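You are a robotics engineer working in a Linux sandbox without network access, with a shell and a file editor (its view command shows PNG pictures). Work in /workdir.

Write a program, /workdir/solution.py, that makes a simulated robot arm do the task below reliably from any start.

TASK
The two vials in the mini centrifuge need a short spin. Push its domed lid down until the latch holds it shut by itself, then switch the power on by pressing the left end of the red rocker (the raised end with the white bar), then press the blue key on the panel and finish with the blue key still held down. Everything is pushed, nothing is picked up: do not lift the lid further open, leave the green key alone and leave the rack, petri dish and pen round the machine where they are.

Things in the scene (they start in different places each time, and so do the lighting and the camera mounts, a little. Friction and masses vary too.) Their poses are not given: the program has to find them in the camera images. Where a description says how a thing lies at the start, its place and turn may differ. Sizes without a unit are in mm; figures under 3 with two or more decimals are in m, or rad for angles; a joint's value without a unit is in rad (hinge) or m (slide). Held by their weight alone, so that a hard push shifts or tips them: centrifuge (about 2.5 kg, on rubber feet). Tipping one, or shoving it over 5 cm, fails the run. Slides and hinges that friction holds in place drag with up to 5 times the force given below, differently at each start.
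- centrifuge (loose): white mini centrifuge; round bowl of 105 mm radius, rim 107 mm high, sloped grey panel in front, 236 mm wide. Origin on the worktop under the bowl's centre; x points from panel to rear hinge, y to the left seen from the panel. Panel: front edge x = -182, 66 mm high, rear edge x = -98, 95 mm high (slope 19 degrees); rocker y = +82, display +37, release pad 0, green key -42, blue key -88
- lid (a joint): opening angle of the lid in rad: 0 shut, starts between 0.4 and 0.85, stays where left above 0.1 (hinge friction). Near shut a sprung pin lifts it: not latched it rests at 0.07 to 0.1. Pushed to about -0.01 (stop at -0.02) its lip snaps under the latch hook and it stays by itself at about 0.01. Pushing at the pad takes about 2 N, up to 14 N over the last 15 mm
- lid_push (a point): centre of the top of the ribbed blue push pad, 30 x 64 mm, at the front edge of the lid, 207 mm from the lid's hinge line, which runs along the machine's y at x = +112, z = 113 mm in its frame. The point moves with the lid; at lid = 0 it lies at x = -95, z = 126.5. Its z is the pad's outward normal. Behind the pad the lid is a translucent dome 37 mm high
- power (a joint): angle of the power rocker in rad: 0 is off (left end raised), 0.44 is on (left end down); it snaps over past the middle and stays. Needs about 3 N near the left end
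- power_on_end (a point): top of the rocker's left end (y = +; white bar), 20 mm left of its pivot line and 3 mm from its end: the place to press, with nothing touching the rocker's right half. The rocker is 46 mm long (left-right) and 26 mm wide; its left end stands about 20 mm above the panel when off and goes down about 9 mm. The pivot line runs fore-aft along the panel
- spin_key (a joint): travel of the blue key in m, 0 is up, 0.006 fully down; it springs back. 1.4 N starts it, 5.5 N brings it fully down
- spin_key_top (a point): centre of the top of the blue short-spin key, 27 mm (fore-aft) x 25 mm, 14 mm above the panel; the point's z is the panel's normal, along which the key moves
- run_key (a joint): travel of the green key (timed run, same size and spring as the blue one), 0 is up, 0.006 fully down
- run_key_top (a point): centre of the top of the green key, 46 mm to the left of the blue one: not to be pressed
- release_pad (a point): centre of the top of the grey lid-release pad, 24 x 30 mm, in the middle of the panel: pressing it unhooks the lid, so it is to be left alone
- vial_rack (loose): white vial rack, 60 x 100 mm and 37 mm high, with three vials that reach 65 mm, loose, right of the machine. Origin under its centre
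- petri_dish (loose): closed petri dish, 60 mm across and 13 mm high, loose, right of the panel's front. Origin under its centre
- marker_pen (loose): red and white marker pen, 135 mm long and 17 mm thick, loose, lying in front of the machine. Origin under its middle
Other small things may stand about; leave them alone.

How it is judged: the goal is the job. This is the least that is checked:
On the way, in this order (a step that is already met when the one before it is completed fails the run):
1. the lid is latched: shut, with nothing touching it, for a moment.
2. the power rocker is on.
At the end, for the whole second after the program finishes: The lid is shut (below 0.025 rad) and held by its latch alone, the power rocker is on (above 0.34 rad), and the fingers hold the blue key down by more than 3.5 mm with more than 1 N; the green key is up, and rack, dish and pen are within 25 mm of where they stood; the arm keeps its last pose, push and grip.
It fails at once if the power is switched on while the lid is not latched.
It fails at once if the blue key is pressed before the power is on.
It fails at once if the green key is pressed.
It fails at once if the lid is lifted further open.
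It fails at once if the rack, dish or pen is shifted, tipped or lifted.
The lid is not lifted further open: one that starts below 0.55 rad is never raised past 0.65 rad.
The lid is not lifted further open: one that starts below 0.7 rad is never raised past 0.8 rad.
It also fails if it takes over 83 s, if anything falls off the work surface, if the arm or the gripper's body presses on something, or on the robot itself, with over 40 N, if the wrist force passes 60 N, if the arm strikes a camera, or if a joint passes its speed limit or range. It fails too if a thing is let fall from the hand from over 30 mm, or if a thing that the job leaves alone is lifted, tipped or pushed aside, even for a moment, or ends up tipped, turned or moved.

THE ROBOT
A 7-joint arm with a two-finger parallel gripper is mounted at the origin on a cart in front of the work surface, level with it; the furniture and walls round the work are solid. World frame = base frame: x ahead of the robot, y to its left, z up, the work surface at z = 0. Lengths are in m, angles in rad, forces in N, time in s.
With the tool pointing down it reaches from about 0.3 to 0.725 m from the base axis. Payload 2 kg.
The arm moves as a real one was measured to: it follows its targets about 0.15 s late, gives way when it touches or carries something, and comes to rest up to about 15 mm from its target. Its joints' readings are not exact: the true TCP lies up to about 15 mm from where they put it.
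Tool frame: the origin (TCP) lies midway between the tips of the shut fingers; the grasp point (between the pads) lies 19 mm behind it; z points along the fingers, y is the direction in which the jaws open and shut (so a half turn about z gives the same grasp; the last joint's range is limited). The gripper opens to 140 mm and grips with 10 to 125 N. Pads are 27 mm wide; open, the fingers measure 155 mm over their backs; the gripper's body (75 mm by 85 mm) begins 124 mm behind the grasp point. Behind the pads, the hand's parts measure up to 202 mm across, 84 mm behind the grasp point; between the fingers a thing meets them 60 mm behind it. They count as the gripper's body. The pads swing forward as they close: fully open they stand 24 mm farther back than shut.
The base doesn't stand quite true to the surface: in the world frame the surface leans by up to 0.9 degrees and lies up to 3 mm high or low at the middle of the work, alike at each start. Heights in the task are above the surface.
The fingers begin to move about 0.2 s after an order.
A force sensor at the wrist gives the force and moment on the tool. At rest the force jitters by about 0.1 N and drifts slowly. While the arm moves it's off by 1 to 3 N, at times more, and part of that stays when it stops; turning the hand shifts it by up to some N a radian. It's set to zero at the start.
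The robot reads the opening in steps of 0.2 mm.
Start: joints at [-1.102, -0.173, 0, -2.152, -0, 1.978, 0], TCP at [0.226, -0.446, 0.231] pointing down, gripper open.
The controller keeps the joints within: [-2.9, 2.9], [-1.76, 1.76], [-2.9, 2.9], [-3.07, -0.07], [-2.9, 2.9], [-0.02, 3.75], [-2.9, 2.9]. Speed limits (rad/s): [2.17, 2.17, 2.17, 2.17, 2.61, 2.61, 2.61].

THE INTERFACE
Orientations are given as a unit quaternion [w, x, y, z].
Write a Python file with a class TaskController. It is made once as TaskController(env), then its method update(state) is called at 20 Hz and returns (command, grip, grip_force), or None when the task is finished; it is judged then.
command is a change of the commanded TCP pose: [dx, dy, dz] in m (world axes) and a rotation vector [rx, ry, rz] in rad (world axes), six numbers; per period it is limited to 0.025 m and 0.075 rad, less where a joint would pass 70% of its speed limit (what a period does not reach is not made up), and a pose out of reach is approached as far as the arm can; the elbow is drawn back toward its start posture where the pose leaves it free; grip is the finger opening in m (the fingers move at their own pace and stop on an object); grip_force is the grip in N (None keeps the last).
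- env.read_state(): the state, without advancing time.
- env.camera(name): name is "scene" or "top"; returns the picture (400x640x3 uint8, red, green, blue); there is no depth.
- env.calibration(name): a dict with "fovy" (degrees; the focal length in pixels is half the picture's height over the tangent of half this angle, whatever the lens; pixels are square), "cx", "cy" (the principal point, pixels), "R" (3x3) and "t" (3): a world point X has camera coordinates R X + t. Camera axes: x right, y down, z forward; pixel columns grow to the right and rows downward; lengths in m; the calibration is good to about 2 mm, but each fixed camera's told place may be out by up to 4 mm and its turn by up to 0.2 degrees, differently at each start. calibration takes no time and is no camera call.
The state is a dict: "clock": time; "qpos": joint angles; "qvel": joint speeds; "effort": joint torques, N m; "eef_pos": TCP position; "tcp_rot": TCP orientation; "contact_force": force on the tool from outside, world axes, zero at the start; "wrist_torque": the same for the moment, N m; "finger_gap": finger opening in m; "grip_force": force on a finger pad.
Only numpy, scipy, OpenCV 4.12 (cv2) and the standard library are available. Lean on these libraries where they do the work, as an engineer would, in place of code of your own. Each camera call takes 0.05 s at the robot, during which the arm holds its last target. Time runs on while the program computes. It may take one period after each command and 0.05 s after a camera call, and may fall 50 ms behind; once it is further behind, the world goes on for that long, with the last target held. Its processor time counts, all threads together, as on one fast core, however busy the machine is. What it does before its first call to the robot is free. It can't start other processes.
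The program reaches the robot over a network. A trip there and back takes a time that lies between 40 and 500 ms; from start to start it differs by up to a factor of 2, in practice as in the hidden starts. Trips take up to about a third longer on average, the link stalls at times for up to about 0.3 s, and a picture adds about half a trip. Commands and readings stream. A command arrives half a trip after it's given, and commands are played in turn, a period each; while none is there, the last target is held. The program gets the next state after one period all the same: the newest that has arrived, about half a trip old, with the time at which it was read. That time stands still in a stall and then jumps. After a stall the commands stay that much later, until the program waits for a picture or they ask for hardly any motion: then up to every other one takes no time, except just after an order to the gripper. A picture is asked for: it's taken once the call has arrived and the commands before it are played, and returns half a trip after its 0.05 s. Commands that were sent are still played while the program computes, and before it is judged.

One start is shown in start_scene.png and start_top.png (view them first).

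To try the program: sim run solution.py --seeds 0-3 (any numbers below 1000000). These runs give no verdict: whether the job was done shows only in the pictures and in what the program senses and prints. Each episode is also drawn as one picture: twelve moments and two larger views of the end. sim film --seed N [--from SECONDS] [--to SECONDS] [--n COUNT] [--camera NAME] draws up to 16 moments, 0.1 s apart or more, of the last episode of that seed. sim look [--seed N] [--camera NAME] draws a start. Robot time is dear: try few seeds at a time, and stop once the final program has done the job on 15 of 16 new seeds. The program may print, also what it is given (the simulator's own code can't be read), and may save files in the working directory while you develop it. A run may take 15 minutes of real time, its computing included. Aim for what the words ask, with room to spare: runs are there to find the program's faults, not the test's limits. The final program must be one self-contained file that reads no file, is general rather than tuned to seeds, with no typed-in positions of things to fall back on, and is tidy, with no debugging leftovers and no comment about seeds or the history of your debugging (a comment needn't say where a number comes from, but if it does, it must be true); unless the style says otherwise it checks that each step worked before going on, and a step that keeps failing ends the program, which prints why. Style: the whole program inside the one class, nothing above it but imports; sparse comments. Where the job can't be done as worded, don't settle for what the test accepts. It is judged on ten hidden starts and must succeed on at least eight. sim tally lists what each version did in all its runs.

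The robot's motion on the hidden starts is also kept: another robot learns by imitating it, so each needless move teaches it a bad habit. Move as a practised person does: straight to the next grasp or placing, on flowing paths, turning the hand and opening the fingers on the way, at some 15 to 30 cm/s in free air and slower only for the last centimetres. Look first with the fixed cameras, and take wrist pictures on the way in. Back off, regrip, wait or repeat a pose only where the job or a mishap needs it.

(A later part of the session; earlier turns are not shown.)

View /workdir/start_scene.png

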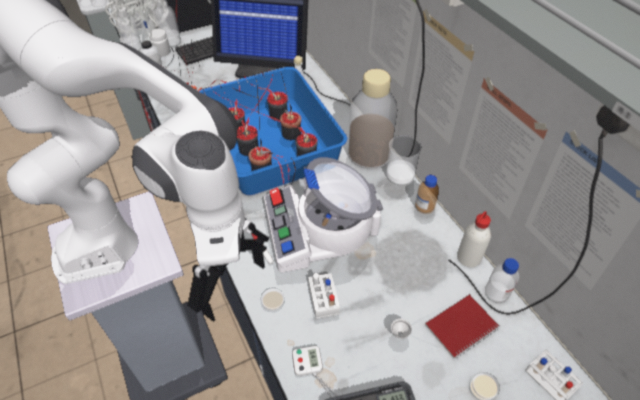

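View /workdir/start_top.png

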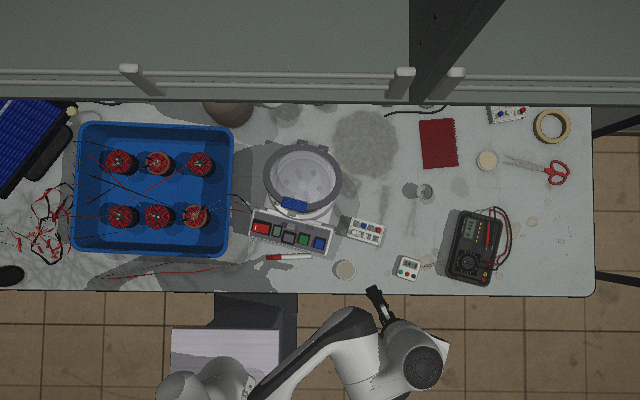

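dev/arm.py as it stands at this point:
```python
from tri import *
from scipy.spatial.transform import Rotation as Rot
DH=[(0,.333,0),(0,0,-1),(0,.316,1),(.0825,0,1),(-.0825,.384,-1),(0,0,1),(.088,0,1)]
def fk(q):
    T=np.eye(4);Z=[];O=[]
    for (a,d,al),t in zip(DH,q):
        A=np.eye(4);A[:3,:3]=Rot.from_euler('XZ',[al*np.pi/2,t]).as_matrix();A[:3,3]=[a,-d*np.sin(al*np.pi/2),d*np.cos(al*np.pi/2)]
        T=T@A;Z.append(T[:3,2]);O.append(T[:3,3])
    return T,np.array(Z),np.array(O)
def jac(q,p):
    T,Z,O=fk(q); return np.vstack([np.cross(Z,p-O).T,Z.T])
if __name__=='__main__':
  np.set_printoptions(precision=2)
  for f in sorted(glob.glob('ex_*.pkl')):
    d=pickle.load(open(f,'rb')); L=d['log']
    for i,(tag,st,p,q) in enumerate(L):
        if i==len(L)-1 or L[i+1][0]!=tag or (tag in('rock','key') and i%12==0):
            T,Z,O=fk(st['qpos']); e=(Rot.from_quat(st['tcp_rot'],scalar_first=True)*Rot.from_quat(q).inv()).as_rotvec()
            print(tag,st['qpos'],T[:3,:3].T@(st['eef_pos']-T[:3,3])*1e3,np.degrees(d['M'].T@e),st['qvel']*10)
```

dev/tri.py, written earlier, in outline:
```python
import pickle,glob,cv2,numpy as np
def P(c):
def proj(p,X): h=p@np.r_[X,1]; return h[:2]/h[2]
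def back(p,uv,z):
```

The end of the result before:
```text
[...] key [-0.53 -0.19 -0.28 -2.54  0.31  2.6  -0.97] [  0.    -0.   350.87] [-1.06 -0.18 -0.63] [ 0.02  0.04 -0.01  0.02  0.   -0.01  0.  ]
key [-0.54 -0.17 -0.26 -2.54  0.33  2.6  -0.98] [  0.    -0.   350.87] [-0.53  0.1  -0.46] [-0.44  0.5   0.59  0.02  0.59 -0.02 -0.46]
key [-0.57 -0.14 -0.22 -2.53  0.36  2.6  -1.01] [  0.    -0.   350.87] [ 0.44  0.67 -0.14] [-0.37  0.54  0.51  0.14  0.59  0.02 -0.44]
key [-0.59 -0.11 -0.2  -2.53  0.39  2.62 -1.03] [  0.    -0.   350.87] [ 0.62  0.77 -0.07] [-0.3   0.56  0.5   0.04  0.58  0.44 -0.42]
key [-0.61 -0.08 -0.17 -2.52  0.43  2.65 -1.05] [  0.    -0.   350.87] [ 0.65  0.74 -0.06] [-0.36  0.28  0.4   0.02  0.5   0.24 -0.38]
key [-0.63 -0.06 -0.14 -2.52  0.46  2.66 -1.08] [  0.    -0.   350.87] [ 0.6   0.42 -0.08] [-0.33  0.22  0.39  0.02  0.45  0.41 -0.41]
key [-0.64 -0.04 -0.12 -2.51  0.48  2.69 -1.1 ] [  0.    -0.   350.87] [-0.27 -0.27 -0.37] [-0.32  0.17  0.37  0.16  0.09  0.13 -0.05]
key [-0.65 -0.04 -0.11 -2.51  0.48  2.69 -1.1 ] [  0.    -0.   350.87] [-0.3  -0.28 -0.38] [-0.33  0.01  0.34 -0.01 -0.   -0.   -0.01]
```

```bash
cd /workdir/dev; cat > fit.py <<'E'
from arm import *
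from scipy.optimize import lsq_linear
np.set_printoptions(precision=3)
D=[pickle.load(open(f,'rb')) for f in sorted(glob.glob('ex_*.pkl'))]
def rows(d,lag):
    L=d['log']; A=[];Y=[];tg=[]
    qs=np.array([l[1]['qpos'] for l in L]); s=np.zeros(7)
    for i in range(1,len(L)):
        tag,st,p,q=L[i]; v=st['qvel']; s=np.where(abs(v)>.012,np.sign(v),s)
        if i<lag+25 or any(L[j+1][1]['clock']-L[j][1]['clock']>.4 for j in range(i-lag-3,i)): continue
        if np.linalg.norm(L[i-lag+3][2]-L[i-lag-3][2])>.012: continue
        J=jac(st['qpos'],st['eef_pos']); F=st['contact_force']*(np.linalg.norm(st['contact_force'])>2.5)
        e=np.r_[st['eef_pos']-L[i-lag][2],(Rot.from_quat(st['tcp_rot'],scalar_first=True)*Rot.from_quat(L[i-lag][3]).inv()).as_rotvec()]
        W=np.diag([1,1,1,.3,.3,.3]); A.append(W@np.c_[-J*s,J*(J[:3].T@F)]); Y.append(W@e); tg.append(tag)
    return np.array(A),np.array(Y),tg
for lag in(6,8,10,12):
  for d in D:
    A,Y,tg=rows(d,lag); x=lsq_linear(A.reshape(-1,14),Y.ravel(),(0,1)).x
    print(lag,x[:7]*1e3,1/x[7:],(A@x-Y).std(0)*1e3,Y.std(0)*1e3)
for d in D:
  for tag in('latch','rock','key'):
    st=[l[1] for l in d['log'] if l[0]==tag][-1]; J=d['M'].T@jac(st['qpos'],st['eef_pos'])[:3]
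    print(tag,(J*x[7:])@J.T*1e3)
E
python3 fit.py
```

```text
6 [ 4.586  5.034  3.28   4.372 18.311 18.724 23.501] [2.415e+02 2.383e+02 5.406e+08 3.091e+14 2.685e+01 7.418e+14 1.000e+00] [4.346 3.168 5.192 2.035 2.361 1.396] [5.13  3.36  8.693 2.866 3.414 3.076]
6 [ 7.578  6.248  5.553  5.031 14.087 20.362 19.928] [1.677e+18 2.767e+02 2.307e+02 2.885e+14 4.673e+02 5.566e+13 2.245e+19] [5.288 3.805 5.723 2.685 2.457 3.071] [5.621 3.893 9.213 2.87  3.249 4.021]
8 [ 3.732  3.862  2.289  3.394 17.637 18.257 22.459] [2.439e+02 2.446e+02 3.854e+17 1.287e+14 2.991e+01 1.384e+13 1.000e+00] [3.582 2.805 4.15  2.005 2.141 0.992] [4.386 3.073 7.964 2.764 3.221 2.759]
8 [ 6.12   5.041  3.87   3.993 13.137 19.915 18.399] [1.922e+18 2.847e+02 2.175e+02 1.959e+14 2.445e+14 7.803e+13 2.201e+20] [4.232 3.035 4.379 2.635 2.21  2.524] [4.638 3.104 8.225 2.713 3.055 3.434]
10 [ 3.261  2.65   1.703  2.591 16.753 17.699 21.35 ] [2.475e+02 2.520e+02 3.640e+18 5.008e+14 3.293e+01 3.671e+13 1.000e+00] [2.953 2.696 3.439 1.97  1.949 0.687] [3.71  3.023 7.534 2.669 3.025 2.519]
10 [ 4.993  3.751  2.583  3.128 12.122 19.272 16.933] [1.518e+19 2.973e+02 2.099e+02 3.247e+14 6.494e+16 1.616e+14 5.527e+21] [3.371 2.753 3.469 2.588 2.004 2.067] [3.816 2.867 7.629 2.548 2.854 2.949]
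12 [ 3.602  1.421  1.984  1.956 16.382 17.086 20.922] [2.582e+02 2.637e+02 3.404e+18 1.749e+14 3.723e+01 7.532e+12 1.000e+00] [2.517 2.624 3.154 1.916 1.812 0.654] [3.172 3.034 7.331 2.573 2.838 2.428]
12 [ 4.367  2.396  1.865  2.417 11.098 18.46  15.647] [2.191e+14 3.157e+02 2.079e+02 2.654e+15 3.395e+21 1.021e+15 1.901e+19] [2.692 2.675 2.891 2.544 1.838 1.795] [3.076 2.815 7.297 2.383 2.621 2.658]
latch [[ 0.244  0.368  0.324]
 [ 0.368  1.232 -0.131]
 [ 0.324 -0.131  0.995]]
rock [[ 0.195  0.065  0.352]
 [ 0.065  0.643 -0.067]
 [ 0.352 -0.067  0.687]]
key [[ 0.489  0.494  0.387]
 [ 0.494  1.012 -0.168]
 [ 0.387 -0.168  0.914]]
latch [[ 0.329  0.446  0.316]
 [ 0.446  1.135 -0.166]
 [ 0.316 -0.166  0.974]]
rock [[ 0.237  0.109  0.357]
 [ 0.109  0.585 -0.087]
 [ 0.357 -0.087  0.656]]
key [[ 0.608  0.562  0.361]
 [ 0.562  0.96  -0.23 ]
 [ 0.361 -0.23   0.936]]
```

```bash
cd /workdir/dev; cat > fit2.py <<'E'
from arm import *
np.set_printoptions(precision=0)
for f in sorted(glob.glob('ex_*.pkl')):
    d=pickle.load(open(f,'rb')); L=d['log']; lag=12
    for i in range(lag,len(L)):
        tag,st,p,q=L[i]
        if (i+1<len(L) and L[i+1][0]!=tag) or (tag in('rock','key') and i%8==0):
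            J=jac(st['qpos'],st['eef_pos'])
            e=np.r_[st['eef_pos']-L[i-lag][2],(Rot.from_quat(st['tcp_rot'],scalar_first=True)*Rot.from_quat(L[i-lag][3]).inv()).as_rotvec()]
            J6=J[:,[0,1,3,4,5,6]]
            print('%7s'%tag,np.linalg.solve(J6,e)*1e3,st['qvel']*1e3,d['M'].T@e[:3]*1e3,st['contact_force'])
E
python3 fit2.py
```

```text
     go [ -1. -11. -11. -21. -13.  21.] [ 57.   0. -55.   2.  -1.  -2.  -1.] [-9. -2. -2.] [-1. -0. -0.]
    arc [ -3.  -5.   7. -27. -19.  27.] [ 23.  -1. -21. -14.   3.  26.  -3.] [-3. -2.  3.] [ 0. -1.  2.]
  latch [-12. -61.   6. -24. -61.  23.] [ 7. -1. -6.  1.  1. -0. -3.] [-5. -2. 26.] [-12.   4.  25.]
     up [  2.  13.  -5.  22.  33. -27.] [ 1.  1.  0. -2. -3. -4.  4.] [ 6. -1. -3.] [-1. -0. -0.]
 torock [ -8.  18.  16.  13. -24. -25.] [  3.  -0.  -0.   1. -18.   2.  15.] [-2.  0. -4.] [-1. -0. -0.]
   rock [ -6.  18.  16.   7. -23. -19.] [-1. -1.  2.  1. -1. -0. -0.] [-2.  0. -4.] [-1. -0. -0.]
   rock [ -6.  14.  12.   8. -20. -19.] [ 25.   2. -15. -39.  -5.  54.   6.] [-3.  0. -4.] [-1. -1. -0.]
   rock [ -6.  -9.   2.   8. -28. -18.] [ 27.  51. -20. -13.  -4.  74.   5.] [-5.  1. -0.] [-1.  0.  0.]
   rock [ -6.  -8.   2.   8. -27. -18.] [ 26.  70. -21.   2.  -0.  71.  -0.] [-5.  1. -0.] [-1. -0. -0.]
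   rock [ -5.  -6.   2.   9. -25. -19.] [ 27.  70. -20.  -2.   3.  71.  -1.] [-5.  1. -1.] [-1. -0. -0.]
   rock [ -5.  -8.   1.   8. -26. -18.] [ 28.  71. -25.  -3.   0.  72.  -2.] [-6.  1. -1.] [-1. -0. -0.]
   rock [ -4. -15.  -1.   6. -31. -17.] [ 35.  72. -20.   1.  -1.  79.   2.] [-6.  2.  1.] [-1.  1.  1.]
   rock [ -5. -23.  -4.   3. -36. -14.] [ 18.   2. -27.  -3.  -0.   0.  -0.] [-7.  2.  2.] [-5.  1.  7.]
   rock [ -2. -45.  -6.  -2. -50.  -9.] [ 41.  28. -14.  -0.  -1.  50.   9.] [-7.  4.  9.] [-5.  4.  9.]
   rock [  0. -43.  -6.  -1. -46. -10.] [ 19.   4. -17.  -3.   0.  14.   2.] [-6.  5.  8.] [-5.  4.  9.]
    up2 [  7.  17.   5.  28.  25. -28.] [  0.  -2.  -2. -19. -10.  -5.   8.] [8. 2. 0.] [-1.  0.  0.]
  tokey [  2. -10. -18. -18.  29.  21.] [-69.   1.  74.  -1.  36.  -9. -20.] [-0. -2.  0.] [-1. -0. -0.]
    key [  2. -12. -19. -19.  29.  22.] [-0. -1.  1.  2. -1. -1. -1.] [-1. -2.  1.] [-1. -0. -0.]
    key [  2. -12. -19. -17.  24.  21.] [-35.  50.  47.   2.  67.  -2. -46.] [-1. -1.  0.] [-1. -0.  0.]
    key [  1. -13. -14. -19.   5.  22.] [-11.  18.  12.  13.   9.   0.  -9.] [-4.  2. -0.] [-1. -0. -0.]
    key [ -2. -22. -14. -24. -15.  25.] [-31.  59.  46.  14.  66.  -1. -47.] [-6.  4.  2.] [-1. -0. -0.]
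    key [ -3. -21. -11. -24. -24.  24.] [-30.  60.  44.   7.  65.  43. -47.] [-7.  6.  1.] [-1. -0. -0.]
    key [ -3. -21. -11. -25. -24.  25.] [-27.  59.  43.   6.  65.  45. -49.] [-7.  6.  1.] [-1. -0. -0.]
    key [ -4. -23. -11. -27. -26.  26.] [-30.  37.  39.   6.  61.  22. -49.] [-7.  6.  2.] [-2.  0.  2.]
    key [ -7. -33. -14. -29. -31.  26.] [-27.  39.  39.   4.  57.  36. -45.] [-8.  6.  5.] [-5.  1.  6.]
    key [-14. -49. -18. -34. -36.  26.] [-27.  47.  44.  21.  69.  78. -53.] [-9.  3. 11.] [-6.  1.  9.]
    key [-13. -41. -11. -28. -17.  23.] [-34.  28.  43.  21.  12.  31.  -4.] [-3. -3. 14.] [-4. -2. 10.]
     go [ -1. -11. -10. -22. -14.  22.] [ 53.  -3. -47.  -0.   0.  -0.  -1.] [-9. -1. -2.] [0. 1. 0.]
    arc [ -3.  -5.   8. -28. -25.  28.] [ 22.   1. -21. -42.  15.  55. -20.] [-4. -1.  2.] [1. 1. 1.]
  latch [-18. -66.  13. -26. -82.  25.] [-2. -4.  1. -6.  6.  5. -5.] [-5. -0. 29.] [-14.   5.  33.]
     up [  2.  14.  -4.  24.  34. -29.] [ -0.  -9.   1.   2.  -5. -16.   7.] [ 6. -3. -3.] [0. 1. 0.]
 torock [ -9.  17.  16.  17. -25. -28.] [ -2.  -2.   1.  -2. -13.   1.  14.] [-2.  1. -3.] [0. 1. 0.]
   rock [ -7.  17.  16.   9. -24. -21.] [ 1. -1. -0. -1. -1.  0.  1.] [-2.  1. -3.] [0. 0. 0.]
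   rock [ -7.  17.  15.   9. -23. -21.] [  2.  -1.  -1. -10.   0.  19.   1.] [-2.  1. -3.] [0. 0. 0.]
   rock [ -7.  -6.   3.   6. -27. -17.] [ 31.  25. -22. -28.   3.  69.   3.] [-5.  2. -0.] [0. 1. 0.]
   rock [ -7. -11.   2.   3. -29. -15.] [ 23.  55. -16.  -1.  -1.  56.   0.] [-5.  2.  0.] [0. 0. 0.]
   rock [ -8. -16.   2.  -2. -34. -12.] [ 33.  76. -20.  -2.   1.  73.  -1.] [-6.  1.  2.] [0. 0. 0.]
   rock [ -8. -13.   2.  -5. -32. -10.] [ 32.  72. -23.   0.  -0.  75.  -1.] [-6.  1.  1.] [-0.  0.  0.]
   rock [ -9. -15.   0. -11. -33.  -6.] [ 37.  75. -25.  -0.   0.  74.  -0.] [-6.  1.  1.] [0. 1. 1.]
   rock [ -6. -21.  -1. -18. -36.  -0.] [ 48.  57. -27.  -2.   1.  56.  -0.] [-6.  2.  2.] [-1.  2.  2.]
   rock [ -6. -24.  -4. -28. -34.   7.] [ 48.  94. -27.  -1.   1. 105.   1.] [-6.  2.  3.] [2. 2. 1.]
   rock [ -9. -35.  -7. -34. -43.  15.] [ 33.   4. -38.   4.  22.   5.   2.] [-8.  2.  5.] [-4.  3.  8.]
   rock [ -3. -49. -11. -31. -48.  25.] [ 45.  28. -15.  -1.  22.  36.  -1.] [-7.  6.  9.] [-4.  5. 10.]
   rock [ -2. -48. -11. -30. -47.  25.] [ 32.  11. -17.   2.   8.  16.  -3.] [-7.  6.  9.] [-4.  5. 11.]
    up2 [  3.  16.   8.  44.  21. -45.] [ -4. -64.   9. -44. -20. -35.  22.] [8. 0. 1.] [0. 1. 1.]
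  tokey [  4.  -6. -16. -19.  30.  23.] [-74.  -0.  75.   1.  25.  -4. -20.] [-1. -3. -1.] [0. 1. 0.]
    key [  3.  -9. -17. -20.  28.  23.] [ 2.  4. -1.  2.  0. -1.  0.] [-1. -2.  0.] [0. 1. 0.]
    key [  3. -13. -17. -21.  21.  24.] [-41.  45.  55.  -1.  61.   0. -40.] [-2. -1.  1.] [-0.  1.  1.]
    key [  1. -15. -16. -21.   3.  23.] [-44.  49.  54.  14.  58.  -0. -44.] [-4.  3. -0.] [0. 0. 0.]
    key [ -1. -16. -12. -21. -14.  23.] [-37.  54.  51.  14.  59.   2. -44.] [-6.  6. -0.] [0. 0. 0.]
    key [ -1. -16. -11. -22. -19.  23.] [-34.  55.  51.   3.  57.  44. -41.] [-6.  6.  0.] [0. 0. 0.]
    key [ -2. -17. -11. -23. -20.  24.] [-30.  55.  49.   5.  57.  42. -39.] [-6.  6.  0.] [-0.  1.  1.]
    key [ -3. -20. -11. -26. -23.  25.] [-36.  28.  40.   2.  50.  24. -38.] [-7.  6.  2.] [-1.  1.  2.]
    key [ -7. -29. -14. -28. -28.  25.] [-40.  21.  33.  -2.  21.  14. -36.] [-8.  6.  5.] [-6.  2.  8.]
    key [-12. -43. -16. -32. -30.  26.] [-31.  52.  43.  20.  55.  74. -42.] [-8.  3. 11.] [-5.  0. 10.]
    key [-11. -37. -10. -29. -17.  25.] [-32.  17.  37.  16.   9.  13.  -5.] [-4. -2. 12.] [-3. -1. 10.]
```

```bash
cd /workdir/dev; cat > fit3.py <<'E'
from arm import *
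from scipy.optimize import least_squares
np.set_printoptions(precision=2)
D=[pickle.load(open(f,'rb')) for f in sorted(glob.glob('ex_*.pkl'))]
S=[]
for d,lag in zip(D,(12,13)):
    L=d['log']; s=np.zeros(7)
    for i in range(1,len(L)):
        tag,st,p,q=L[i]; v=st['qvel']; s=np.where(abs(v)>.01,np.sign(v),s)
        if i<lag+25 or i%3 or any(L[j+1][1]['clock']-L[j][1]['clock']>.4 for j in range(i-lag-3,i)): continue
        if np.linalg.norm(L[i-lag+3][2]-L[i-lag-3][2])>.012: continue
        F=st['contact_force']*(np.linalg.norm(st['contact_force'])>2.5)
        if abs(v).max()<.02 and i+1<len(L) and L[i+1][0]==tag and tag in('rock','key','latch'): continue
        e=np.r_[st['eef_pos']-L[i-lag][2],(Rot.from_quat(st['tcp_rot'],scalar_first=True)*Rot.from_quat(L[i-lag][3]).inv()).as_rotvec()]
        T=fk(st['qpos'])[0]
        S.append((tag,jac(st['qpos'],st['eef_pos']),jac(st['qpos'],T[:3,3]+T[:3,2]*.107),s.copy(),F,e,d['M']))
W=np.array([1,1,1,.2,.2,.2])*1e3
def res(x,fl):
    R=[]
    for tag,J,Jf,s,F,e,M in S:
        Jk=Jf if fl else J
        K=np.diag(np.array([40,30,50,25,35,25,10])*x[9])+Jk.T@np.diag([x[7]]*3+[x[8]]*3)@Jk
        R.append(W*(J@np.linalg.solve(K,J[:3].T@F-x[:7]*s)-e))
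    return np.array(R)
for fl in(1,0):
    r=least_squares(lambda x:res(x,fl).ravel(),[1]*7+[750,15,1],loss='soft_l1',x_scale='jac',bounds=(0,np.inf)); R=res(r.x,fl); print(fl,r.x,R.std(0),np.median(abs(R),0),r.cost)
    for t in dict.fromkeys(s[0] for s in S): print(t,np.mean([s[6].T@q[:3] for s,q in zip(S,R) if s[0]==t],0))
E
python3 fit3.py
```

```text
1 [  1.56   0.89   1.47   0.68   0.96   0.93   0.38 879.28  14.56   1.1 ] [1.56 1.9  1.71 1.2  0.92 0.67] [1.26 0.62 1.42 0.39 0.3  0.25] 470.64420377187776
go [ 0.23 -0.48  1.59]
latch [ 0.03  0.   -0.1 ]
up [-1.55  0.   -0.69]
torock [-0.22 -0.67  2.3 ]
rock [1.58 0.47 1.34]
up2 [ 0.17  1.04 -0.63]
tokey [1.28 0.55 1.71]
key [ 1.83 -1.45 -0.06]
0 [  1.25   0.6    0.71   0.     1.81   2.57   0.68 653.59   7.85   2.44] [2.18 2.09 2.12 1.59 0.78 1.12] [2.74 1.06 1.75 0.93 0.56 0.53] 864.2584352511716
go [3.9  1.71 4.54]
latch [1.15 0.81 0.63]
up [-1.84 -0.23 -1.4 ]
torock [-0.89 -1.34  3.73]
rock [ 2.91 -0.41  1.86]
up2 [-1.54 -1.32 -2.32]
tokey [ 2.59  1.15 -0.17]
key [ 4.65 -2.81  0.25]
```

```bash
cd /workdir; cat > solution.py <<'E'
import itertools

import cv2
import numpy as np
from scipy.interpolate import CubicSpline
from scipy.optimize import least_squares
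from scipy.spatial.transform import Rotation


class TaskController:
    """Latches the lid, switches the power on and holds the blue key, all with the shut fingertips."""

    DT = 0.05
    RED, GREEN, BLUE = 0, 1, 2

    # Machine frame, m.
    SLOPE = np.radians(19)
    CONTROL_Y = {RED: 0.082, GREEN: -0.042, BLUE: -0.088}
    CONTROL_HEIGHT = {RED: 0.011, GREEN: 0.010, BLUE: 0.010}
    ROCKER_PRESS_Y = 0.1005
    LOOK_POINT = (-0.122, 0.100, 0.145)

    # Hand and arm.
    TIP_HALF = (0.0135, 0.0075)
    LID_LEAN = np.radians(26)
    LINKS = ((0, 0.333, 0), (0, 0, -90), (0, 0.316, 90), (0.0825, 0, 90),
             (-0.0825, 0.384, -90), (0, 0, 90), (0.088, 0.107, 90))
    JOINT_STIFFNESS = np.diag([44.0, 33, 55, 27.5, 38.5, 27.5, 11])
    FLANGE_STIFFNESS = np.diag([880, 880, 880, 14.6, 14.6, 14.6])
    JOINT_FRICTION = np.array([0, 0.89, 0, 0.68, 0.96, 0.93, 0.38])
    LAG_STEPS = 16
    TRIES = 3

    class Failure(Exception):
        pass

    def __init__(self, env):
        self.env = env
        self.state = env.read_state()
        self.cameras = {name: self.projection(env.calibration(name)) for name in ("top", "scene")}
        self.pos = np.array(self.state["eef_pos"])
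        self.rot = Rotation.from_quat(self.state["tcp_rot"], scalar_first=True)
        self.sent_pos, self.sent_rot = self.pos.copy(), self.rot
        self.joint_drag = np.zeros(7)
        self.load = 0.0
        self.force_zero = np.zeros(3)
        self.tip_error = np.zeros(3)
        self.machine = None
        self.full_area = {}
        self.steps = self.job()

    def update(self, state):
        self.state = state
        try:
            return next(self.steps), 0.0, 60.0
        except StopIteration:
            print("Done: lid latched, power on, blue key held.")
        except self.Failure as why:
            print("Stopped:", why)
        return None

    # The job

    def job(self):
        angle = self.survey()
        yield from self.latch_lid(angle)
        yield from self.switch_on()
        yield from self.hold_key()

    def latch_lid(self, angle):
        for attempt in range(self.TRIES):
            yield from self.follow(self.lid_path(angle), self.hand(self.LID_LEAN), turn_by=2, end_speed=0.03)
            yield from self.press(24 + 5 * attempt, rate=28)
            self.tip_error[2] = self.on_lid(-0.02)[2] - self.state["eef_pos"][2]
            yield from self.unload()
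            path = [(self.on_lid(0) + [0, 0, 0.016], 0.12), (self.world((-0.100, 0.045, 0.158)), 0.2),
                    (self.world(self.LOOK_POINT), 0.2)]
            yield from self.follow(path, self.hand(self.SLOPE))
            pictures = yield from self.look("top", "scene")
            self.track_machine(pictures["scene"])
            self.locate_tip(pictures)
            angle = self.lid_angle(pictures["scene"], "scene", np.arange(-0.06, 0.9, 0.005))
            if angle < 0.04:
                return
        raise self.Failure("the lid does not stay latched")

    def switch_on(self):
        y = self.ROCKER_PRESS_Y
        for attempt in range(self.TRIES):
            bottom = self.on_panel(y, 0.013)
            path = [(bottom + [0, 0, 0.022], 0.08), (bottom + [0, 0, 0.010], 0.04), (bottom, 0.035)]
            yield from self.follow(path, self.hand(self.SLOPE), end_speed=0.025)
            yield from self.press(5 + 1.5 * attempt, rate=20)
            yield from self.unload()
            yield from self.follow([(self.on_panel(y, 0.013) + [0, 0, 0.040], 0.15)], self.rot)
            pictures = yield from self.look("scene")
            self.track_machine(pictures["scene"])
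            if self.rocker_end_height(pictures["scene"]) < 0.0155:
                return
            self.locate_tip({**pictures, "top": self.env.camera("top")})
        raise self.Failure("the power rocker does not stay on")

    def hold_key(self):
        y = self.CONTROL_Y[self.BLUE]
        path = [(self.on_panel(0.0, 0.008) + [0, 0, 0.050], 0.25),
                (self.on_panel(y + 0.018, 0.008) + [0, 0, 0.038], 0.18)]
        for _ in range(self.TRIES):
            bottom = self.on_panel(y, 0.008)
            path += [(bottom + [0, 0, 0.018], 0.07), (bottom + [0, 0, 0.008], 0.035), (bottom, 0.03)]
            yield from self.follow(path, self.hand(self.SLOPE), end_speed=0.02)
            pressed = yield from self.press(6.5, rate=16)
            yield from self.pause(0.2)
            miss = self.state["eef_pos"] + self.tip_error - bottom
            if pressed and self.push_force() > 5 and np.hypot(*miss[:2]) < 0.012 and abs(miss[2]) < 0.006:
                return
            yield from self.unload()
            yield from self.follow([(self.on_panel(y, 0.008) + [0, 0, 0.045], 0.15)], self.rot)
            self.locate_tip((yield from self.look("top", "scene")))
            path = []
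        raise self.Failure("the blue key does not go down")

    def lid_path(self, angle):
        """Comes in from the side above the lid, then rides its arc down to the stop."""
        across = self.axes()[:, 1]
        entry = self.on_lid(angle + 0.17)
        side = across * np.sign((self.pos + self.tip_error - entry) @ across)
        swing = self.on_lid(angle + 0.21, 0.225) + 0.065 * side
        path = [(swing, 0.27), (entry + 0.016 * side, 0.16)]
        arc = np.arange(angle + 0.03, 0.17, -0.12)
        path += [(self.on_lid(a), np.interp(a, (0.15, 0.4), (0.09, 0.14))) for a in arc]
        return path + [(self.on_lid(0.08), 0.06), (self.on_lid(-0.02), 0.04)]

    # Geometry

    def axes(self, pose=None):
        return Rotation.from_euler("z", (self.machine if pose is None else pose)[2]).as_matrix()

    def world(self, point, pose=None):
        pose = self.machine if pose is None else pose
        return np.asarray(point) @ self.axes(pose).T + [pose[0], pose[1], 0]

    def hand(self, lean):
        return Rotation.from_euler("ZYX", (self.machine[2], -lean, np.pi))

    def on_panel(self, y, height, pose=None):
        """A point above the row of controls, `height` along the panel's normal."""
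        return self.world((-0.143 - height * np.sin(self.SLOPE), y, 0.0795 + height * np.cos(self.SLOPE)), pose)

    def lid_point(self, angle, radius, height):
        c, s = np.cos(angle), np.sin(angle)
        return self.world((0.112 - radius * c + height * s, 0, 0.113 + radius * s + height * c))

    def on_lid(self, angle, radius=None):
        """The TCP that puts the fingertips' low edge on the pad, further from its front edge when steep."""
        radius = radius or np.interp(angle, (0.1, 0.6), (0.205, 0.197))
        return self.lid_point(angle, radius, 0.0135) + self.hand(self.LID_LEAN).apply((self.TIP_HALF[0], 0, 0))

    # Vision

    @staticmethod
    def projection(cal):
        focal = 200 / np.tan(np.radians(cal["fovy"]) / 2)
        lens = np.array([[focal, 0, cal["cx"]], [0, focal, cal["cy"]], [0, 0, 1]])
        return lens @ np.column_stack([cal["R"], cal["t"]])

    def project(self, name, points):
        h = np.asarray(points) @ self.cameras[name][:, :3].T + self.cameras[name][:, 3]
        return h[..., :2] / h[..., 2:]

    def back_project(self, name, pixel, z):
        p = self.cameras[name]
        h = np.linalg.solve(np.column_stack([p[:, :2], p[:, 2] * z + p[:, 3]]), [*pixel, 1])
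        return h[:2] / h[2]

    @staticmethod
    def colour_share(picture, colour):
        """How far one channel stands above the others, as a share of it: the same in light and shade."""
        planes = list(cv2.split(picture.astype(np.float32)))
        own = planes.pop(colour)
        return (own - np.maximum(*planes)) / (own + 15)

    def blobs(self, picture, colour):
        mask = (self.colour_share(picture, colour) > (0.36, 0.2, 0.26)[colour]).astype(np.uint8)
        mask = cv2.morphologyEx(mask, cv2.MORPH_OPEN, np.ones((3, 3), np.uint8))
        _, _, stats, centres = cv2.connectedComponentsWithStats(mask, connectivity=4)
        return [(c, area) for c, area in zip(centres, stats[:, cv2.CC_STAT_AREA]) if 25 < area < 500]

    def control_pixel(self, name, colour, pose=None):
        return self.project(name, self.on_panel(self.CONTROL_Y[colour], self.CONTROL_HEIGHT[colour], pose))

    def controls_in_scene(self, picture):
        found = {}
        for colour in self.CONTROL_Y:
            expected = self.control_pixel("scene", colour)
            near = [b for b in self.blobs(picture, colour) if np.linalg.norm(b[0] - expected) < 12]
            if near:
                found[colour] = min(near, key=lambda b: np.linalg.norm(b[0] - expected))
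        if len(found) < 2:
            raise self.Failure("the panel is not seen by the scene camera")
        return found

    def find_machine(self, picture):
        """The pose that best explains a red, a green and a blue blob as the row of controls."""
        row = np.array(list(self.CONTROL_Y.values()))
        centre = self.on_panel(0, 0.010, np.zeros(3))
        places = [[self.back_project("top", c, centre[2]) for c, area in self.blobs(picture, colour) if area > 45]
                  for colour in self.CONTROL_Y]
        best, pose = 0.005, None
        for trio in itertools.product(*places):
            if abs(np.linalg.norm(trio[0] - trio[2]) - (row[0] - row[2])) > 0.012:
                continue
            left, middle = np.polyfit(row, trio, 1)
            left /= np.linalg.norm(left)
            misfit = np.linalg.norm(middle + np.outer(row, left) - trio, axis=1).max()
            if misfit < best:
                ahead = np.array([left[1], -left[0]])
                best, pose = misfit, np.array([*(middle - centre[0] * ahead), np.arctan2(ahead[1], ahead[0])])
        return pose

    def survey(self):
        """Finds the machine and the lid's angle, and makes the scene camera agree with the top one."""
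        for _ in range(self.TRIES):
            top = self.env.camera("top")
            self.machine = self.find_machine(top)
            if self.machine is not None:
                break
        else:
            raise self.Failure("the centrifuge's panel is not seen by the top camera")
        found = self.controls_in_scene(self.env.camera("scene"))
        self.full_area = {colour: area for colour, (_, area) in found.items()}
        shift = np.median([c - self.control_pixel("scene", colour) for colour, (c, _) in found.items()], axis=0)
        self.cameras["scene"][:2] += np.outer(shift, self.cameras["scene"][2])
        return self.lid_angle(top, "top", np.arange(0.3, 1.0, 0.005))

    def track_machine(self, picture):
        """Follows any small shift that a push gave the machine."""
        seen = {colour: c for colour, (c, area) in self.controls_in_scene(picture).items()
                if area > 0.6 * self.full_area.get(colour, 0)}

        def misfit(pose):
            pixels = [self.control_pixel("scene", colour, pose) - c for colour, c in seen.items()]
            return np.concatenate([*pixels, (pose - self.machine) / (0.01, 0.01, 0.08)])

        self.machine = least_squares(misfit, self.machine, method="lm", x_scale=(0.01, 0.01, 0.08)).x

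    def lid_angle(self, picture, name, angles):
        track = self.project(name, [self.lid_point(a, 0.208, 0.010) for a in angles])
        gaps = np.array([np.linalg.norm(track - c, axis=1) for c, area in self.blobs(picture, self.BLUE) if area > 110])
        if not gaps.size or gaps.min() > 5:
            raise self.Failure(f"the lid's blue pad is not seen by the {name} camera")
        return angles[gaps.min(axis=0).argmin()]

    def rocker_end_height(self, picture):
        """Height of the rocker's left end above the panel, from where its red outline ends."""
        heights = np.arange(-0.005, 0.040, 0.0005)
        ahead = Rotation.from_euler("ZY", (self.machine[2], -self.SLOPE)).apply((1, 0, 0))
        grid = np.array([self.on_panel(0.105, h) for h in heights])[:, None] + np.outer(np.linspace(-0.008, 0.008, 9), ahead)
        pixels = self.project("scene", grid).astype(np.float32)
        red = np.median(cv2.remap(self.colour_share(picture, self.RED), pixels, None, cv2.INTER_LINEAR), axis=1)
        if red.max() < 0.3:
            raise self.Failure("the rocker is not seen by the scene camera")
        return heights[red > 0.55 * red.max()].max()

    def tip_scores(self, picture, name, offsets):
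        """Contrast round the fingertips' dark outline, for each offset from the arm's reading."""
        zoom, reach, half = 4, 30, 12
        tcp = self.state["eef_pos"]
        rot = Rotation.from_quat(self.state["tcp_rot"], scalar_first=True)
        hx, hy = self.TIP_HALF
        centre = self.project(name, tcp)
        corners = self.project(name, tcp + rot.apply(list(itertools.product((-hx, hx), (-hy, hy), (-0.06, 0))))) - centre
        along = corners[1] - corners[0]
        along /= np.linalg.norm(along)

        size = 2 * half * zoom + 1
        inside = np.zeros((size, size), np.uint8)
        hull = cv2.convexHull(np.round((corners + half) * zoom * 16).astype(np.int32))
        cv2.fillConvexPoly(inside, hull, 1, shift=4)
        depth = np.dstack(np.meshgrid(*[np.linspace(-half, half, size)] * 2)) @ along
        end = depth > (corners @ along).max() - (4.5 if name == "top" else 7)
        outside = end & (inside == 0) & (cv2.distanceTransform(1 - inside, cv2.DIST_L2, 5) < 1.6 * zoom)
        inside = end & (inside > 0) & (cv2.distanceTransform(inside, cv2.DIST_L2, 5) < 2.0 * zoom)
        kernel = (outside / outside.sum() - inside / inside.sum()).astype(np.float32)

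        warp = np.column_stack([np.eye(2) * zoom, (reach - centre) * zoom])
        patch = cv2.warpAffine(picture.max(axis=2).astype(np.float32), warp, (2 * reach * zoom + 1,) * 2)
        black = np.percentile(patch, 3)
        patch = np.sqrt(np.clip((patch - black) / 110, 0.02, 1)).astype(np.float32)
        pixels = (self.project(name, tcp + offsets) - centre + reach) * zoom
        return cv2.remap(cv2.filter2D(patch, -1, kernel), pixels.astype(np.float32), None, cv2.INTER_LINEAR)

    def locate_tip(self, pictures):
        span = np.linspace(-0.024, 0.024, 49)
        offsets = np.stack(np.meshgrid(span, span, span), axis=-1).reshape(len(span), -1, 3)
        scores = np.array([self.tip_scores(picture, name, offsets).ravel() for name, picture in pictures.items()])
        best = scores.sum(axis=0).argmax()
        if scores[:, best].min() < 0.08:
            raise self.Failure("the fingertips are not seen by both cameras")
        self.tip_error = offsets.reshape(-1, 3)[best]

    def look(self, *names):
        yield from self.pause(0.15)
        pictures = {name: self.env.camera(name) for name in names}
        self.state = self.env.read_state()
        self.force_zero = np.array(self.state["contact_force"])
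        return pictures

    # Motion

    def jacobians(self):
        """Of the TCP and of the flange."""
        frame, origin, axes, joints = np.eye(3), np.zeros(3), [], []
        twists = np.radians([link[2] for link in self.LINKS])
        turns = Rotation.from_euler("XZ", np.column_stack([twists, self.state["qpos"]])).as_matrix()
        for (a, d, _), turn in zip(self.LINKS, turns):
            origin = origin + a * frame[:, 0]
            frame = frame @ turn
            origin = origin + d * frame[:, 2]
            axes.append(frame[:, 2])
            joints.append(origin)
        return [np.hstack([np.cross(axes, p - np.array(joints)), axes]).T for p in (self.state["eef_pos"], origin)]

    def command(self, pos, rot):
        """One step to a pose, leading it by what joint friction and the downward load make the arm give."""
        tcp, flange = self.jacobians()
        motion = np.linalg.pinv(tcp) @ np.concatenate([pos - self.pos, (rot * self.rot.inv()).as_rotvec()])
        self.joint_drag += (np.sign(motion) - self.joint_drag) * np.minimum(abs(motion) / 0.004, 0.3)
        self.pos, self.rot = pos, rot
        stiffness = self.JOINT_STIFFNESS + flange.T @ self.FLANGE_STIFFNESS @ flange
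        lead = tcp @ np.linalg.solve(stiffness, self.JOINT_FRICTION * self.joint_drag - self.load * tcp[2])
        move = pos + lead[:3] - self.sent_pos
        turn = (Rotation.from_rotvec(lead[3:]) * rot * self.sent_rot.inv()).as_rotvec()
        move /= max(1, np.linalg.norm(move) / 0.02)
        turn /= max(1, np.linalg.norm(turn) / 0.07)
        self.sent_pos = self.sent_pos + move
        self.sent_rot = Rotation.from_rotvec(turn) * self.sent_rot
        return np.concatenate([move, turn])

    def follow(self, path, rot, turn_by=-1, end_speed=0.0):
        """Runs a spline through (point, speed) pairs, with the hand turned to `rot` by point `turn_by`."""
        accel = 0.6
        points = np.array([self.pos] + [point - self.tip_error for point, _ in path])
        knots = np.append(0, np.cumsum(np.linalg.norm(np.diff(points, axis=0), axis=1)))
        spline = CubicSpline(knots, points, bc_type="natural")
        s = np.linspace(0, knots[-1], 300)
        ds = np.linalg.norm(np.diff(spline(s), axis=0), axis=1)
        speed = np.minimum(np.interp(s, knots[1:], [v for _, v in path]),
                           np.sqrt(accel / (np.linalg.norm(spline(s, 2), axis=1) + 1e-6)))
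        speed[0], speed[-1] = 0, end_speed
        for i in range(len(ds)):
            speed[i + 1] = min(speed[i + 1], np.sqrt(speed[i] ** 2 + 2 * accel * ds[i]))
        for i in reversed(range(len(ds))):
            speed[i] = min(speed[i], np.sqrt(speed[i + 1] ** 2 + 2 * accel * ds[i]))
        times = np.append(0, np.cumsum(2 * ds / (speed[1:] + speed[:-1])))
        start, turn = self.rot, (rot * self.rot.inv()).as_rotvec()
        turn_time = np.interp(knots[turn_by], s, times)
        for t in np.linspace(0, times[-1], int(times[-1] / self.DT) + 2)[1:]:
            share = min(t / turn_time, 1)
            yield self.command(spline(np.interp(t, times, s)),
                               Rotation.from_rotvec(turn * share ** 2 * (3 - 2 * share)) * start)

    def pause(self, seconds):
        for _ in range(round(seconds / self.DT)):
            yield self.command(self.pos, self.rot)

    def push_force(self):
        return self.state["contact_force"][2] - self.force_zero[2]

    def press(self, force, rate):
        """Bears straight down until `force` is felt, topping up by what the late readings still lack."""
        aim = force + 1.5
        loads = []
        while self.push_force() < force:
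            if len(loads) * self.DT > 5:
                return False
            wanted = aim
            if len(loads) >= self.LAG_STEPS:
                wanted = min(loads[-self.LAG_STEPS] + aim - self.push_force(), aim + 20)
            self.load += np.clip(wanted - self.load, 0, rate * self.DT)
            loads.append(self.load)
            yield self.command(self.pos, self.rot)
        return True

    def unload(self):
        while self.load > 0:
            self.load = max(self.load - 80 * self.DT, 0)
            yield self.command(self.pos, self.rot)
E
cd dev; cat > off.py <<'E'
import sys,time; sys.path.insert(0,'/workdir')
from tri import *
from solution import TaskController as T
from scipy.spatial.transform import Rotation as Rot
class Env:
    def __init__(s,d,cal,st): s.d,s.cal,s.st=d,cal,st
    def read_state(s): return s.st
    def camera(s,n): return s.d[n]
    def calibration(s,n): return s.cal[n]
np.set_printoptions(precision=2)
if __name__=='__main__':
  for f in fs:
    d=pickle.load(open(f,'rb')); c=T(Env(d,{n:d[n+'_cal'] for n in('top','scene')},d['s0'])); t=time.process_time(); a=c.survey(); t=time.process_time()-t
    m=c.machine.copy(); c.track_machine(d['scene'])
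    try: a2=c.lid_angle(d['scene'],'scene',np.arange(.3,1,.005))
    except Exception: a2=0
    print(m*[1e3,1e3,57.3],(c.machine-m)*[1e3,1e3,57.3],'%.2f %.2f rock %.1f t %.3f'%(a,a2,c.rocker_end_height(d['scene'])*1e3,t),[int(v) for v in c.full_area.values()])
  for f in sorted(glob.glob('ex_*.pkl')):
    d=pickle.load(open(f,'rb')); c=T(Env(d['pics'][0],d['cal'],d['pics'][0]['st'])); c.survey()
    for q in d['pics'][1:]:
        c.state=q['st']; t=time.process_time()
        try: c.locate_tip({n:q[n] for n in('top','scene')})
        except Exception as e: print(e)
        t=time.process_time()-t
        print(q['tag'],c.tip_error*1e3,[c.tip_scores(q[n],n,c.tip_error[None,None])[0,0].round(2) for n in('top','scene')],'%.3f'%t)
        if q['tag'] in('up','torock','up2'):
            c.track_machine(q['scene']); print('    ',c.machine*[1e3,1e3,57.3],c.lid_angle(q['scene'],'scene',np.arange(-.06,.9,.005)),c.rocker_end_height(q['scene']))
    J,Jf=c.jacobians(); K=c.JOINT_STIFFNESS+Jf.T@c.FLANGE_STIFFNESS@Jf; print(J@np.linalg.solve(K,-J[2])*1e3)
E
python3 off.py
```

```text
[ 575.56 -267.55   -8.4 ] [ 0.47 -1.93 -0.66] 0.74 0.74 rock 20.0 t 0.033 [137, 86, 87]
[ 565.03 -271.64   -4.06] [ 0.41 -1.12 -0.55] 0.57 0.57 rock 24.5 t 0.029 [176, 112, 115]
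[ 558.83 -255.64   -5.87] [ 0.33 -0.91 -0.41] 0.66 0.00 rock 23.0 t 0.029 [140, 104, 108]
[ 594.72 -252.38  -27.56] [-0.43 -0.27 -0.03] 0.49 0.00 rock 21.5 t 0.029 [131, 99, 96]
[ 631.1  -202.9     3.35] [ 0.49 -1.35 -0.51] 0.48 0.48 rock 21.0 t 0.031 [153, 102, 106]
[ 573.07 -246.29  -18.88] [0.18 1.62 0.46] 0.67 0.67 rock 22.0 t 0.033 [146, 85, 89]
[ 614.99 -206.92   -8.62] [-0.01 -0.6  -0.25] 0.80 0.00 rock 22.0 t 0.031 [137, 88, 93]
[ 578.87 -225.43   -4.07] [ 0.28 -1.23 -0.43] 0.76 0.76 rock 21.5 t 0.029 [142, 95, 82]
[ 670.47 -246.34   15.7 ] [ 1.29 -1.85 -0.72] 0.70 0.71 rock 20.0 t 0.030 [164, 110, 108]
[ 621.71 -186.31   -1.7 ] [ 0.4  -1.22 -0.49] 0.56 0.00 rock 23.0 t 0.030 [140, 88, 91]
[ 594.1  -275.16  -28.83] [-0.   -0.26 -0.22] 0.64 0.64 rock 20.0 t 0.030 [110, 86, 79]
[ 561.01 -305.88  -13.94] [ 0.18 -0.76 -0.37] 0.52 0.51 rock 22.5 t 0.031 [149, 111, 118]
go [-1.  7.  1.] [np.float32(0.58), np.float32(0.44)] 0.028
latch [-3.  5.  2.] [np.float32(0.62), np.float32(0.41)] 0.028
up [-3.  6.  2.] [np.float32(0.62), np.float32(0.48)] 0.026
     [ 576.1  -269.78   -9.03] 0.029999999999999957 0.020999999999999977
torock [-3.  4.  4.] [np.float32(0.5), np.float32(0.34)] 0.026
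     [ 575.89 -270.27   -9.32] 0.019999999999999962 0.020499999999999977
rock [-4.  3.  4.] [np.float32(0.53), np.float32(0.37)] 0.026
up2 [-3.  4.  2.] [np.float32(0.48), np.float32(0.34)] 0.026
     [ 575.95 -272.46  -11.65] 0.014999999999999958 0.008999999999999987
tokey [-1.  7.  0.] [np.float32(0.44), np.float32(0.38)] 0.026
key [-2.  6.  1.] [np.float32(0.51), np.float32(0.34)] 0.026
[-0.63  0.47 -1.26  1.44  2.2   0.39]
go [-7. 11.  6.] [np.float32(0.58), np.float32(0.43)] 0.026
latch [-8. 10.  5.] [np.float32(0.56), np.float32(0.44)] 0.027
up [-9. 10.  5.] [np.float32(0.54), np.float32(0.41)] 0.026
     [ 565.17 -272.34   -4.57] 0.019999999999999962 0.01999999999999998
torock [-8.  9.  9.] [np.float32(0.5), np.float32(0.39)] 0.026
     [ 565.23 -272.64   -4.72] 0.024999999999999967 0.023999999999999976
rock [-10.   8.  13.] [np.float32(0.49), np.float32(0.31)] 0.026
up2 [-8.  9.  8.] [np.float32(0.46), np.float32(0.38)] 0.027
     [ 564.79 -276.28   -7.36] 0.014999999999999958 0.012499999999999983
tokey [-6. 11.  3.] [np.float32(0.46), np.float32(0.4)] 0.027
key [-6. 12.  4.] [np.float32(0.49), np.float32(0.39)] 0.027
[-0.59  0.44 -1.23  1.32  2.06  0.42]
```

```bash
cd /workdir; python3 - <<'E'
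s=open('solution.py').read()
def r(a,b):
    global s
    assert s.count(a)==1,a
    s=s.replace(a,b)
r("""        self.full_area = {}
""","""        self.first_sight = {}
        self.lowest = np.inf
""")
r("""        self.state = state
        try""","""        self.state = state
        self.lowest = min(self.lowest, state["eef_pos"][2])
        try""")
r("angle < 0.04:","angle < 0.048:")
r("""< 0.0155:
                return""","""< 0.0165:
                self.tip_error[2] += np.clip(bottom[2] - self.lowest - self.tip_error[2], -0.006, 0.006)
                return""")
r("""            yield from self.follow(path, self.hand(self.SLOPE), end_speed=0.025)
""","""            self.lowest = np.inf
            yield from self.follow(path, self.hand(self.SLOPE), end_speed=0.025)
""")
r("""        self.full_area = {colour: area for colour, (_, area) in found.items()}
""","")
r("""        return self.lid_angle(top,""","""        self.first_sight = {colour: (c - self.control_pixel("scene", colour), area) for colour, (c, area) in found.items()}
        return self.lid_angle(top,""")
r("""        seen = {colour: c for colour, (c, area) in self.controls_in_scene(picture).items()
                if area > 0.6 * self.full_area.get(colour, 0)}
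""","""        found = self.controls_in_scene(picture)
        seen = {colour: found[colour][0] - bias for colour, (bias, area) in self.first_sight.items()
                if colour in found and found[colour][1] > 0.6 * area}
""")
open('solution.py','w').write(s)
E
cat > dev/tail.py <<'E'

import pickle, time
Base=TaskController
class Rec:
    def __init__(s,env): s.env=env; s.pics=[]
    def read_state(s): return s.env.read_state()
    def calibration(s,n): return s.env.calibration(n)
    def camera(s,n):
        p=s.env.camera(n); s.pics.append((n,p,s.env.read_state())); return p
class TaskController(Base):
    def __init__(s,env):
        s.log=[]; s.ev=[]; super().__init__(Rec(env))
    def note(s,*a): s.ev.append(a); print('%.1f'%s.state['clock'],*[np.round(x,1) if isinstance(x,np.ndarray) else x for x in a])
    def lid_angle(s,*a): v=super().lid_angle(*a); s.note('lid',round(v,3),s.machine*[1e3,1e3,57.3]); return v
    def rocker_end_height(s,p): v=super().rocker_end_height(p); s.note('rocker',round(v*1e3,1),s.machine*[1e3,1e3,57.3]); return v
    def locate_tip(s,p): z=s.tip_error[2]; super().locate_tip(p); s.note('tip',s.tip_error*1e3,'z before',round(z*1e3,1))
    def press(s,force,rate):
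        t=s.state['clock']; v=yield from super().press(force,rate)
        s.note('press',v,'%.1fs load %.1f'%(s.state['clock']-t,s.load),'at',s.axes().T@(s.state['eef_pos']+s.tip_error-s.world((0,0,0)))*1e3,'F',s.axes().T@(s.state['contact_force']-s.force_zero),'ez %.1f'%(s.tip_error[2]*1e3)); return v
    def update(s,st):
        r=super().update(st)
        s.log.append((st,s.pos.copy(),s.load,s.tip_error.copy(),s.machine.copy() if s.machine is not None else None,s.sent_pos.copy()))
        if r is None:
            for n in('top','scene'): s.env.camera(n)
            e=s.env.read_state(); m=s.find_machine(s.env.pics[-2][1])
            s.note('end',s.axes().T@(e['eef_pos']+s.tip_error-s.world((0,0,0)))*1e3,'F',s.axes().T@(e['contact_force']-s.force_zero),'q4min %.2f'%min(l[0]['qpos'][3] for l in s.log))
            pickle.dump(dict(log=s.log,pics=s.env.pics,ev=s.ev,cal={n:s.env.calibration(n) for n in('top','scene')}),open('/workdir/dev/run_%d.pkl'%(time.time()*1000),'wb'))
        return r
E
cat > dev/clear.py <<'E'
from off import *
d=pickle.load(open(fs[0],'rb'))
for yaw in(-30,0,20):
  for a in(.4,.65,.85):
   for xy in((.55,-.31),(.68,-.18)):
    c=T(Env(d,{n:d[n+'_cal'] for n in('top','scene')},d['s0'])); c.machine=np.array([*xy,np.radians(yaw)]); Pp=[];Rr=[];C=[]
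    for cmd in c.follow(c.lid_path(a),c.hand(c.LID_LEAN),turn_by=2,end_speed=.03): Pp.append(c.pos);Rr.append(c.rot);C.append(cmd)
    Pp=np.array(Pp); v=np.linalg.norm(np.diff(Pp,axis=0),axis=1)*20
    pts=[]
    for r in np.linspace(0,.11,12):
        for t in np.linspace(0,6.28,60): pts.append(c.lid_point(a,.112+r*np.cos(t),.008+.037*np.sqrt(max(0,1-(r/.085)**2)) if r<.085 else .0135)+c.axes()[:,1]*r*np.sin(t))
    pts=np.array(pts); D=[]
    for p,R in zip(Pp,Rr):
        f=p+R.apply([(x,y,z) for x in(-.0135,.0135) for z in np.linspace(0,-.1,11) for y in(-.0075+z*.55,0,.0075-z*.55)])
        D.append(np.linalg.norm(f[:,None]-pts,axis=2).min())
    k=np.argmin(np.linalg.norm(Pp-c.on_lid(a+.17),axis=1)); top=max((p+R.apply((0,0,-.44)))[0] for p,R in zip(Pp,Rr))
    print(yaw,a,xy,'T %.1f vmax %.2f v_entry %.2f clear %.0f  zmax %.2f wristx %.2f rot %.3f'%(len(Pp)/20,v.max(),v[k-3:k+6].min(),min(D[:k])*1e3,Pp[:,2].max(),top,np.linalg.norm(np.array(C)[:,3:],axis=1).max()))
E
cd dev; python3 clear.py
```

```text
-30 0.4 (0.55, -0.31) T 2.9 vmax 0.27 v_entry 0.13 clear 21  zmax 0.27 wristx 0.35 rot 0.036
-30 0.4 (0.68, -0.18) T 3.5 vmax 0.27 v_entry 0.13 clear 21  zmax 0.28 wristx 0.48 rot 0.025
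-30 0.65 (0.55, -0.31) T 3.4 vmax 0.27 v_entry 0.14 clear 20  zmax 0.31 wristx 0.37 rot 0.033
-30 0.65 (0.68, -0.18) T 4.0 vmax 0.27 v_entry 0.14 clear 19  zmax 0.32 wristx 0.50 rot 0.024
-30 0.85 (0.55, -0.31) T 3.9 vmax 0.27 v_entry 0.14 clear 20  zmax 0.34 wristx 0.40 rot 0.031
-30 0.85 (0.68, -0.18) T 4.5 vmax 0.27 v_entry 0.14 clear 20  zmax 0.35 wristx 0.53 rot 0.026
0 0.4 (0.55, -0.31) T 3.0 vmax 0.27 v_entry 0.13 clear 20  zmax 0.27 wristx 0.33 rot 0.054
0 0.4 (0.68, -0.18) T 3.6 vmax 0.27 v_entry 0.13 clear 20  zmax 0.28 wristx 0.45 rot 0.039
0 0.65 (0.55, -0.31) T 3.5 vmax 0.27 v_entry 0.14 clear 20  zmax 0.31 wristx 0.36 rot 0.049
0 0.65 (0.68, -0.18) T 4.2 vmax 0.27 v_entry 0.14 clear 19  zmax 0.32 wristx 0.49 rot 0.036
0 0.85 (0.55, -0.31) T 4.0 vmax 0.27 v_entry 0.14 clear 20  zmax 0.34 wristx 0.40 rot 0.044
0 0.85 (0.68, -0.18) T 4.7 vmax 0.27 v_entry 0.14 clear 20  zmax 0.35 wristx 0.52 rot 0.035
20 0.4 (0.55, -0.31) T 3.1 vmax 0.27 v_entry 0.13 clear 20  zmax 0.27 wristx 0.35 rot 0.064
20 0.4 (0.68, -0.18) T 3.8 vmax 0.27 v_entry 0.13 clear 19  zmax 0.28 wristx 0.48 rot 0.047
20 0.65 (0.55, -0.31) T 3.7 vmax 0.27 v_entry 0.14 clear 19  zmax 0.31 wristx 0.39 rot 0.057
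20 0.65 (0.68, -0.18) T 4.3 vmax 0.27 v_entry 0.14 clear 19  zmax 0.32 wristx 0.51 rot 0.043
20 0.85 (0.55, -0.31) T 4.2 vmax 0.27 v_entry 0.14 clear 19  zmax 0.34 wristx 0.42 rot 0.052
20 0.85 (0.68, -0.18) T 4.8 vmax 0.27 v_entry 0.14 clear 19  zmax 0.36 wristx 0.55 rot 0.041
```

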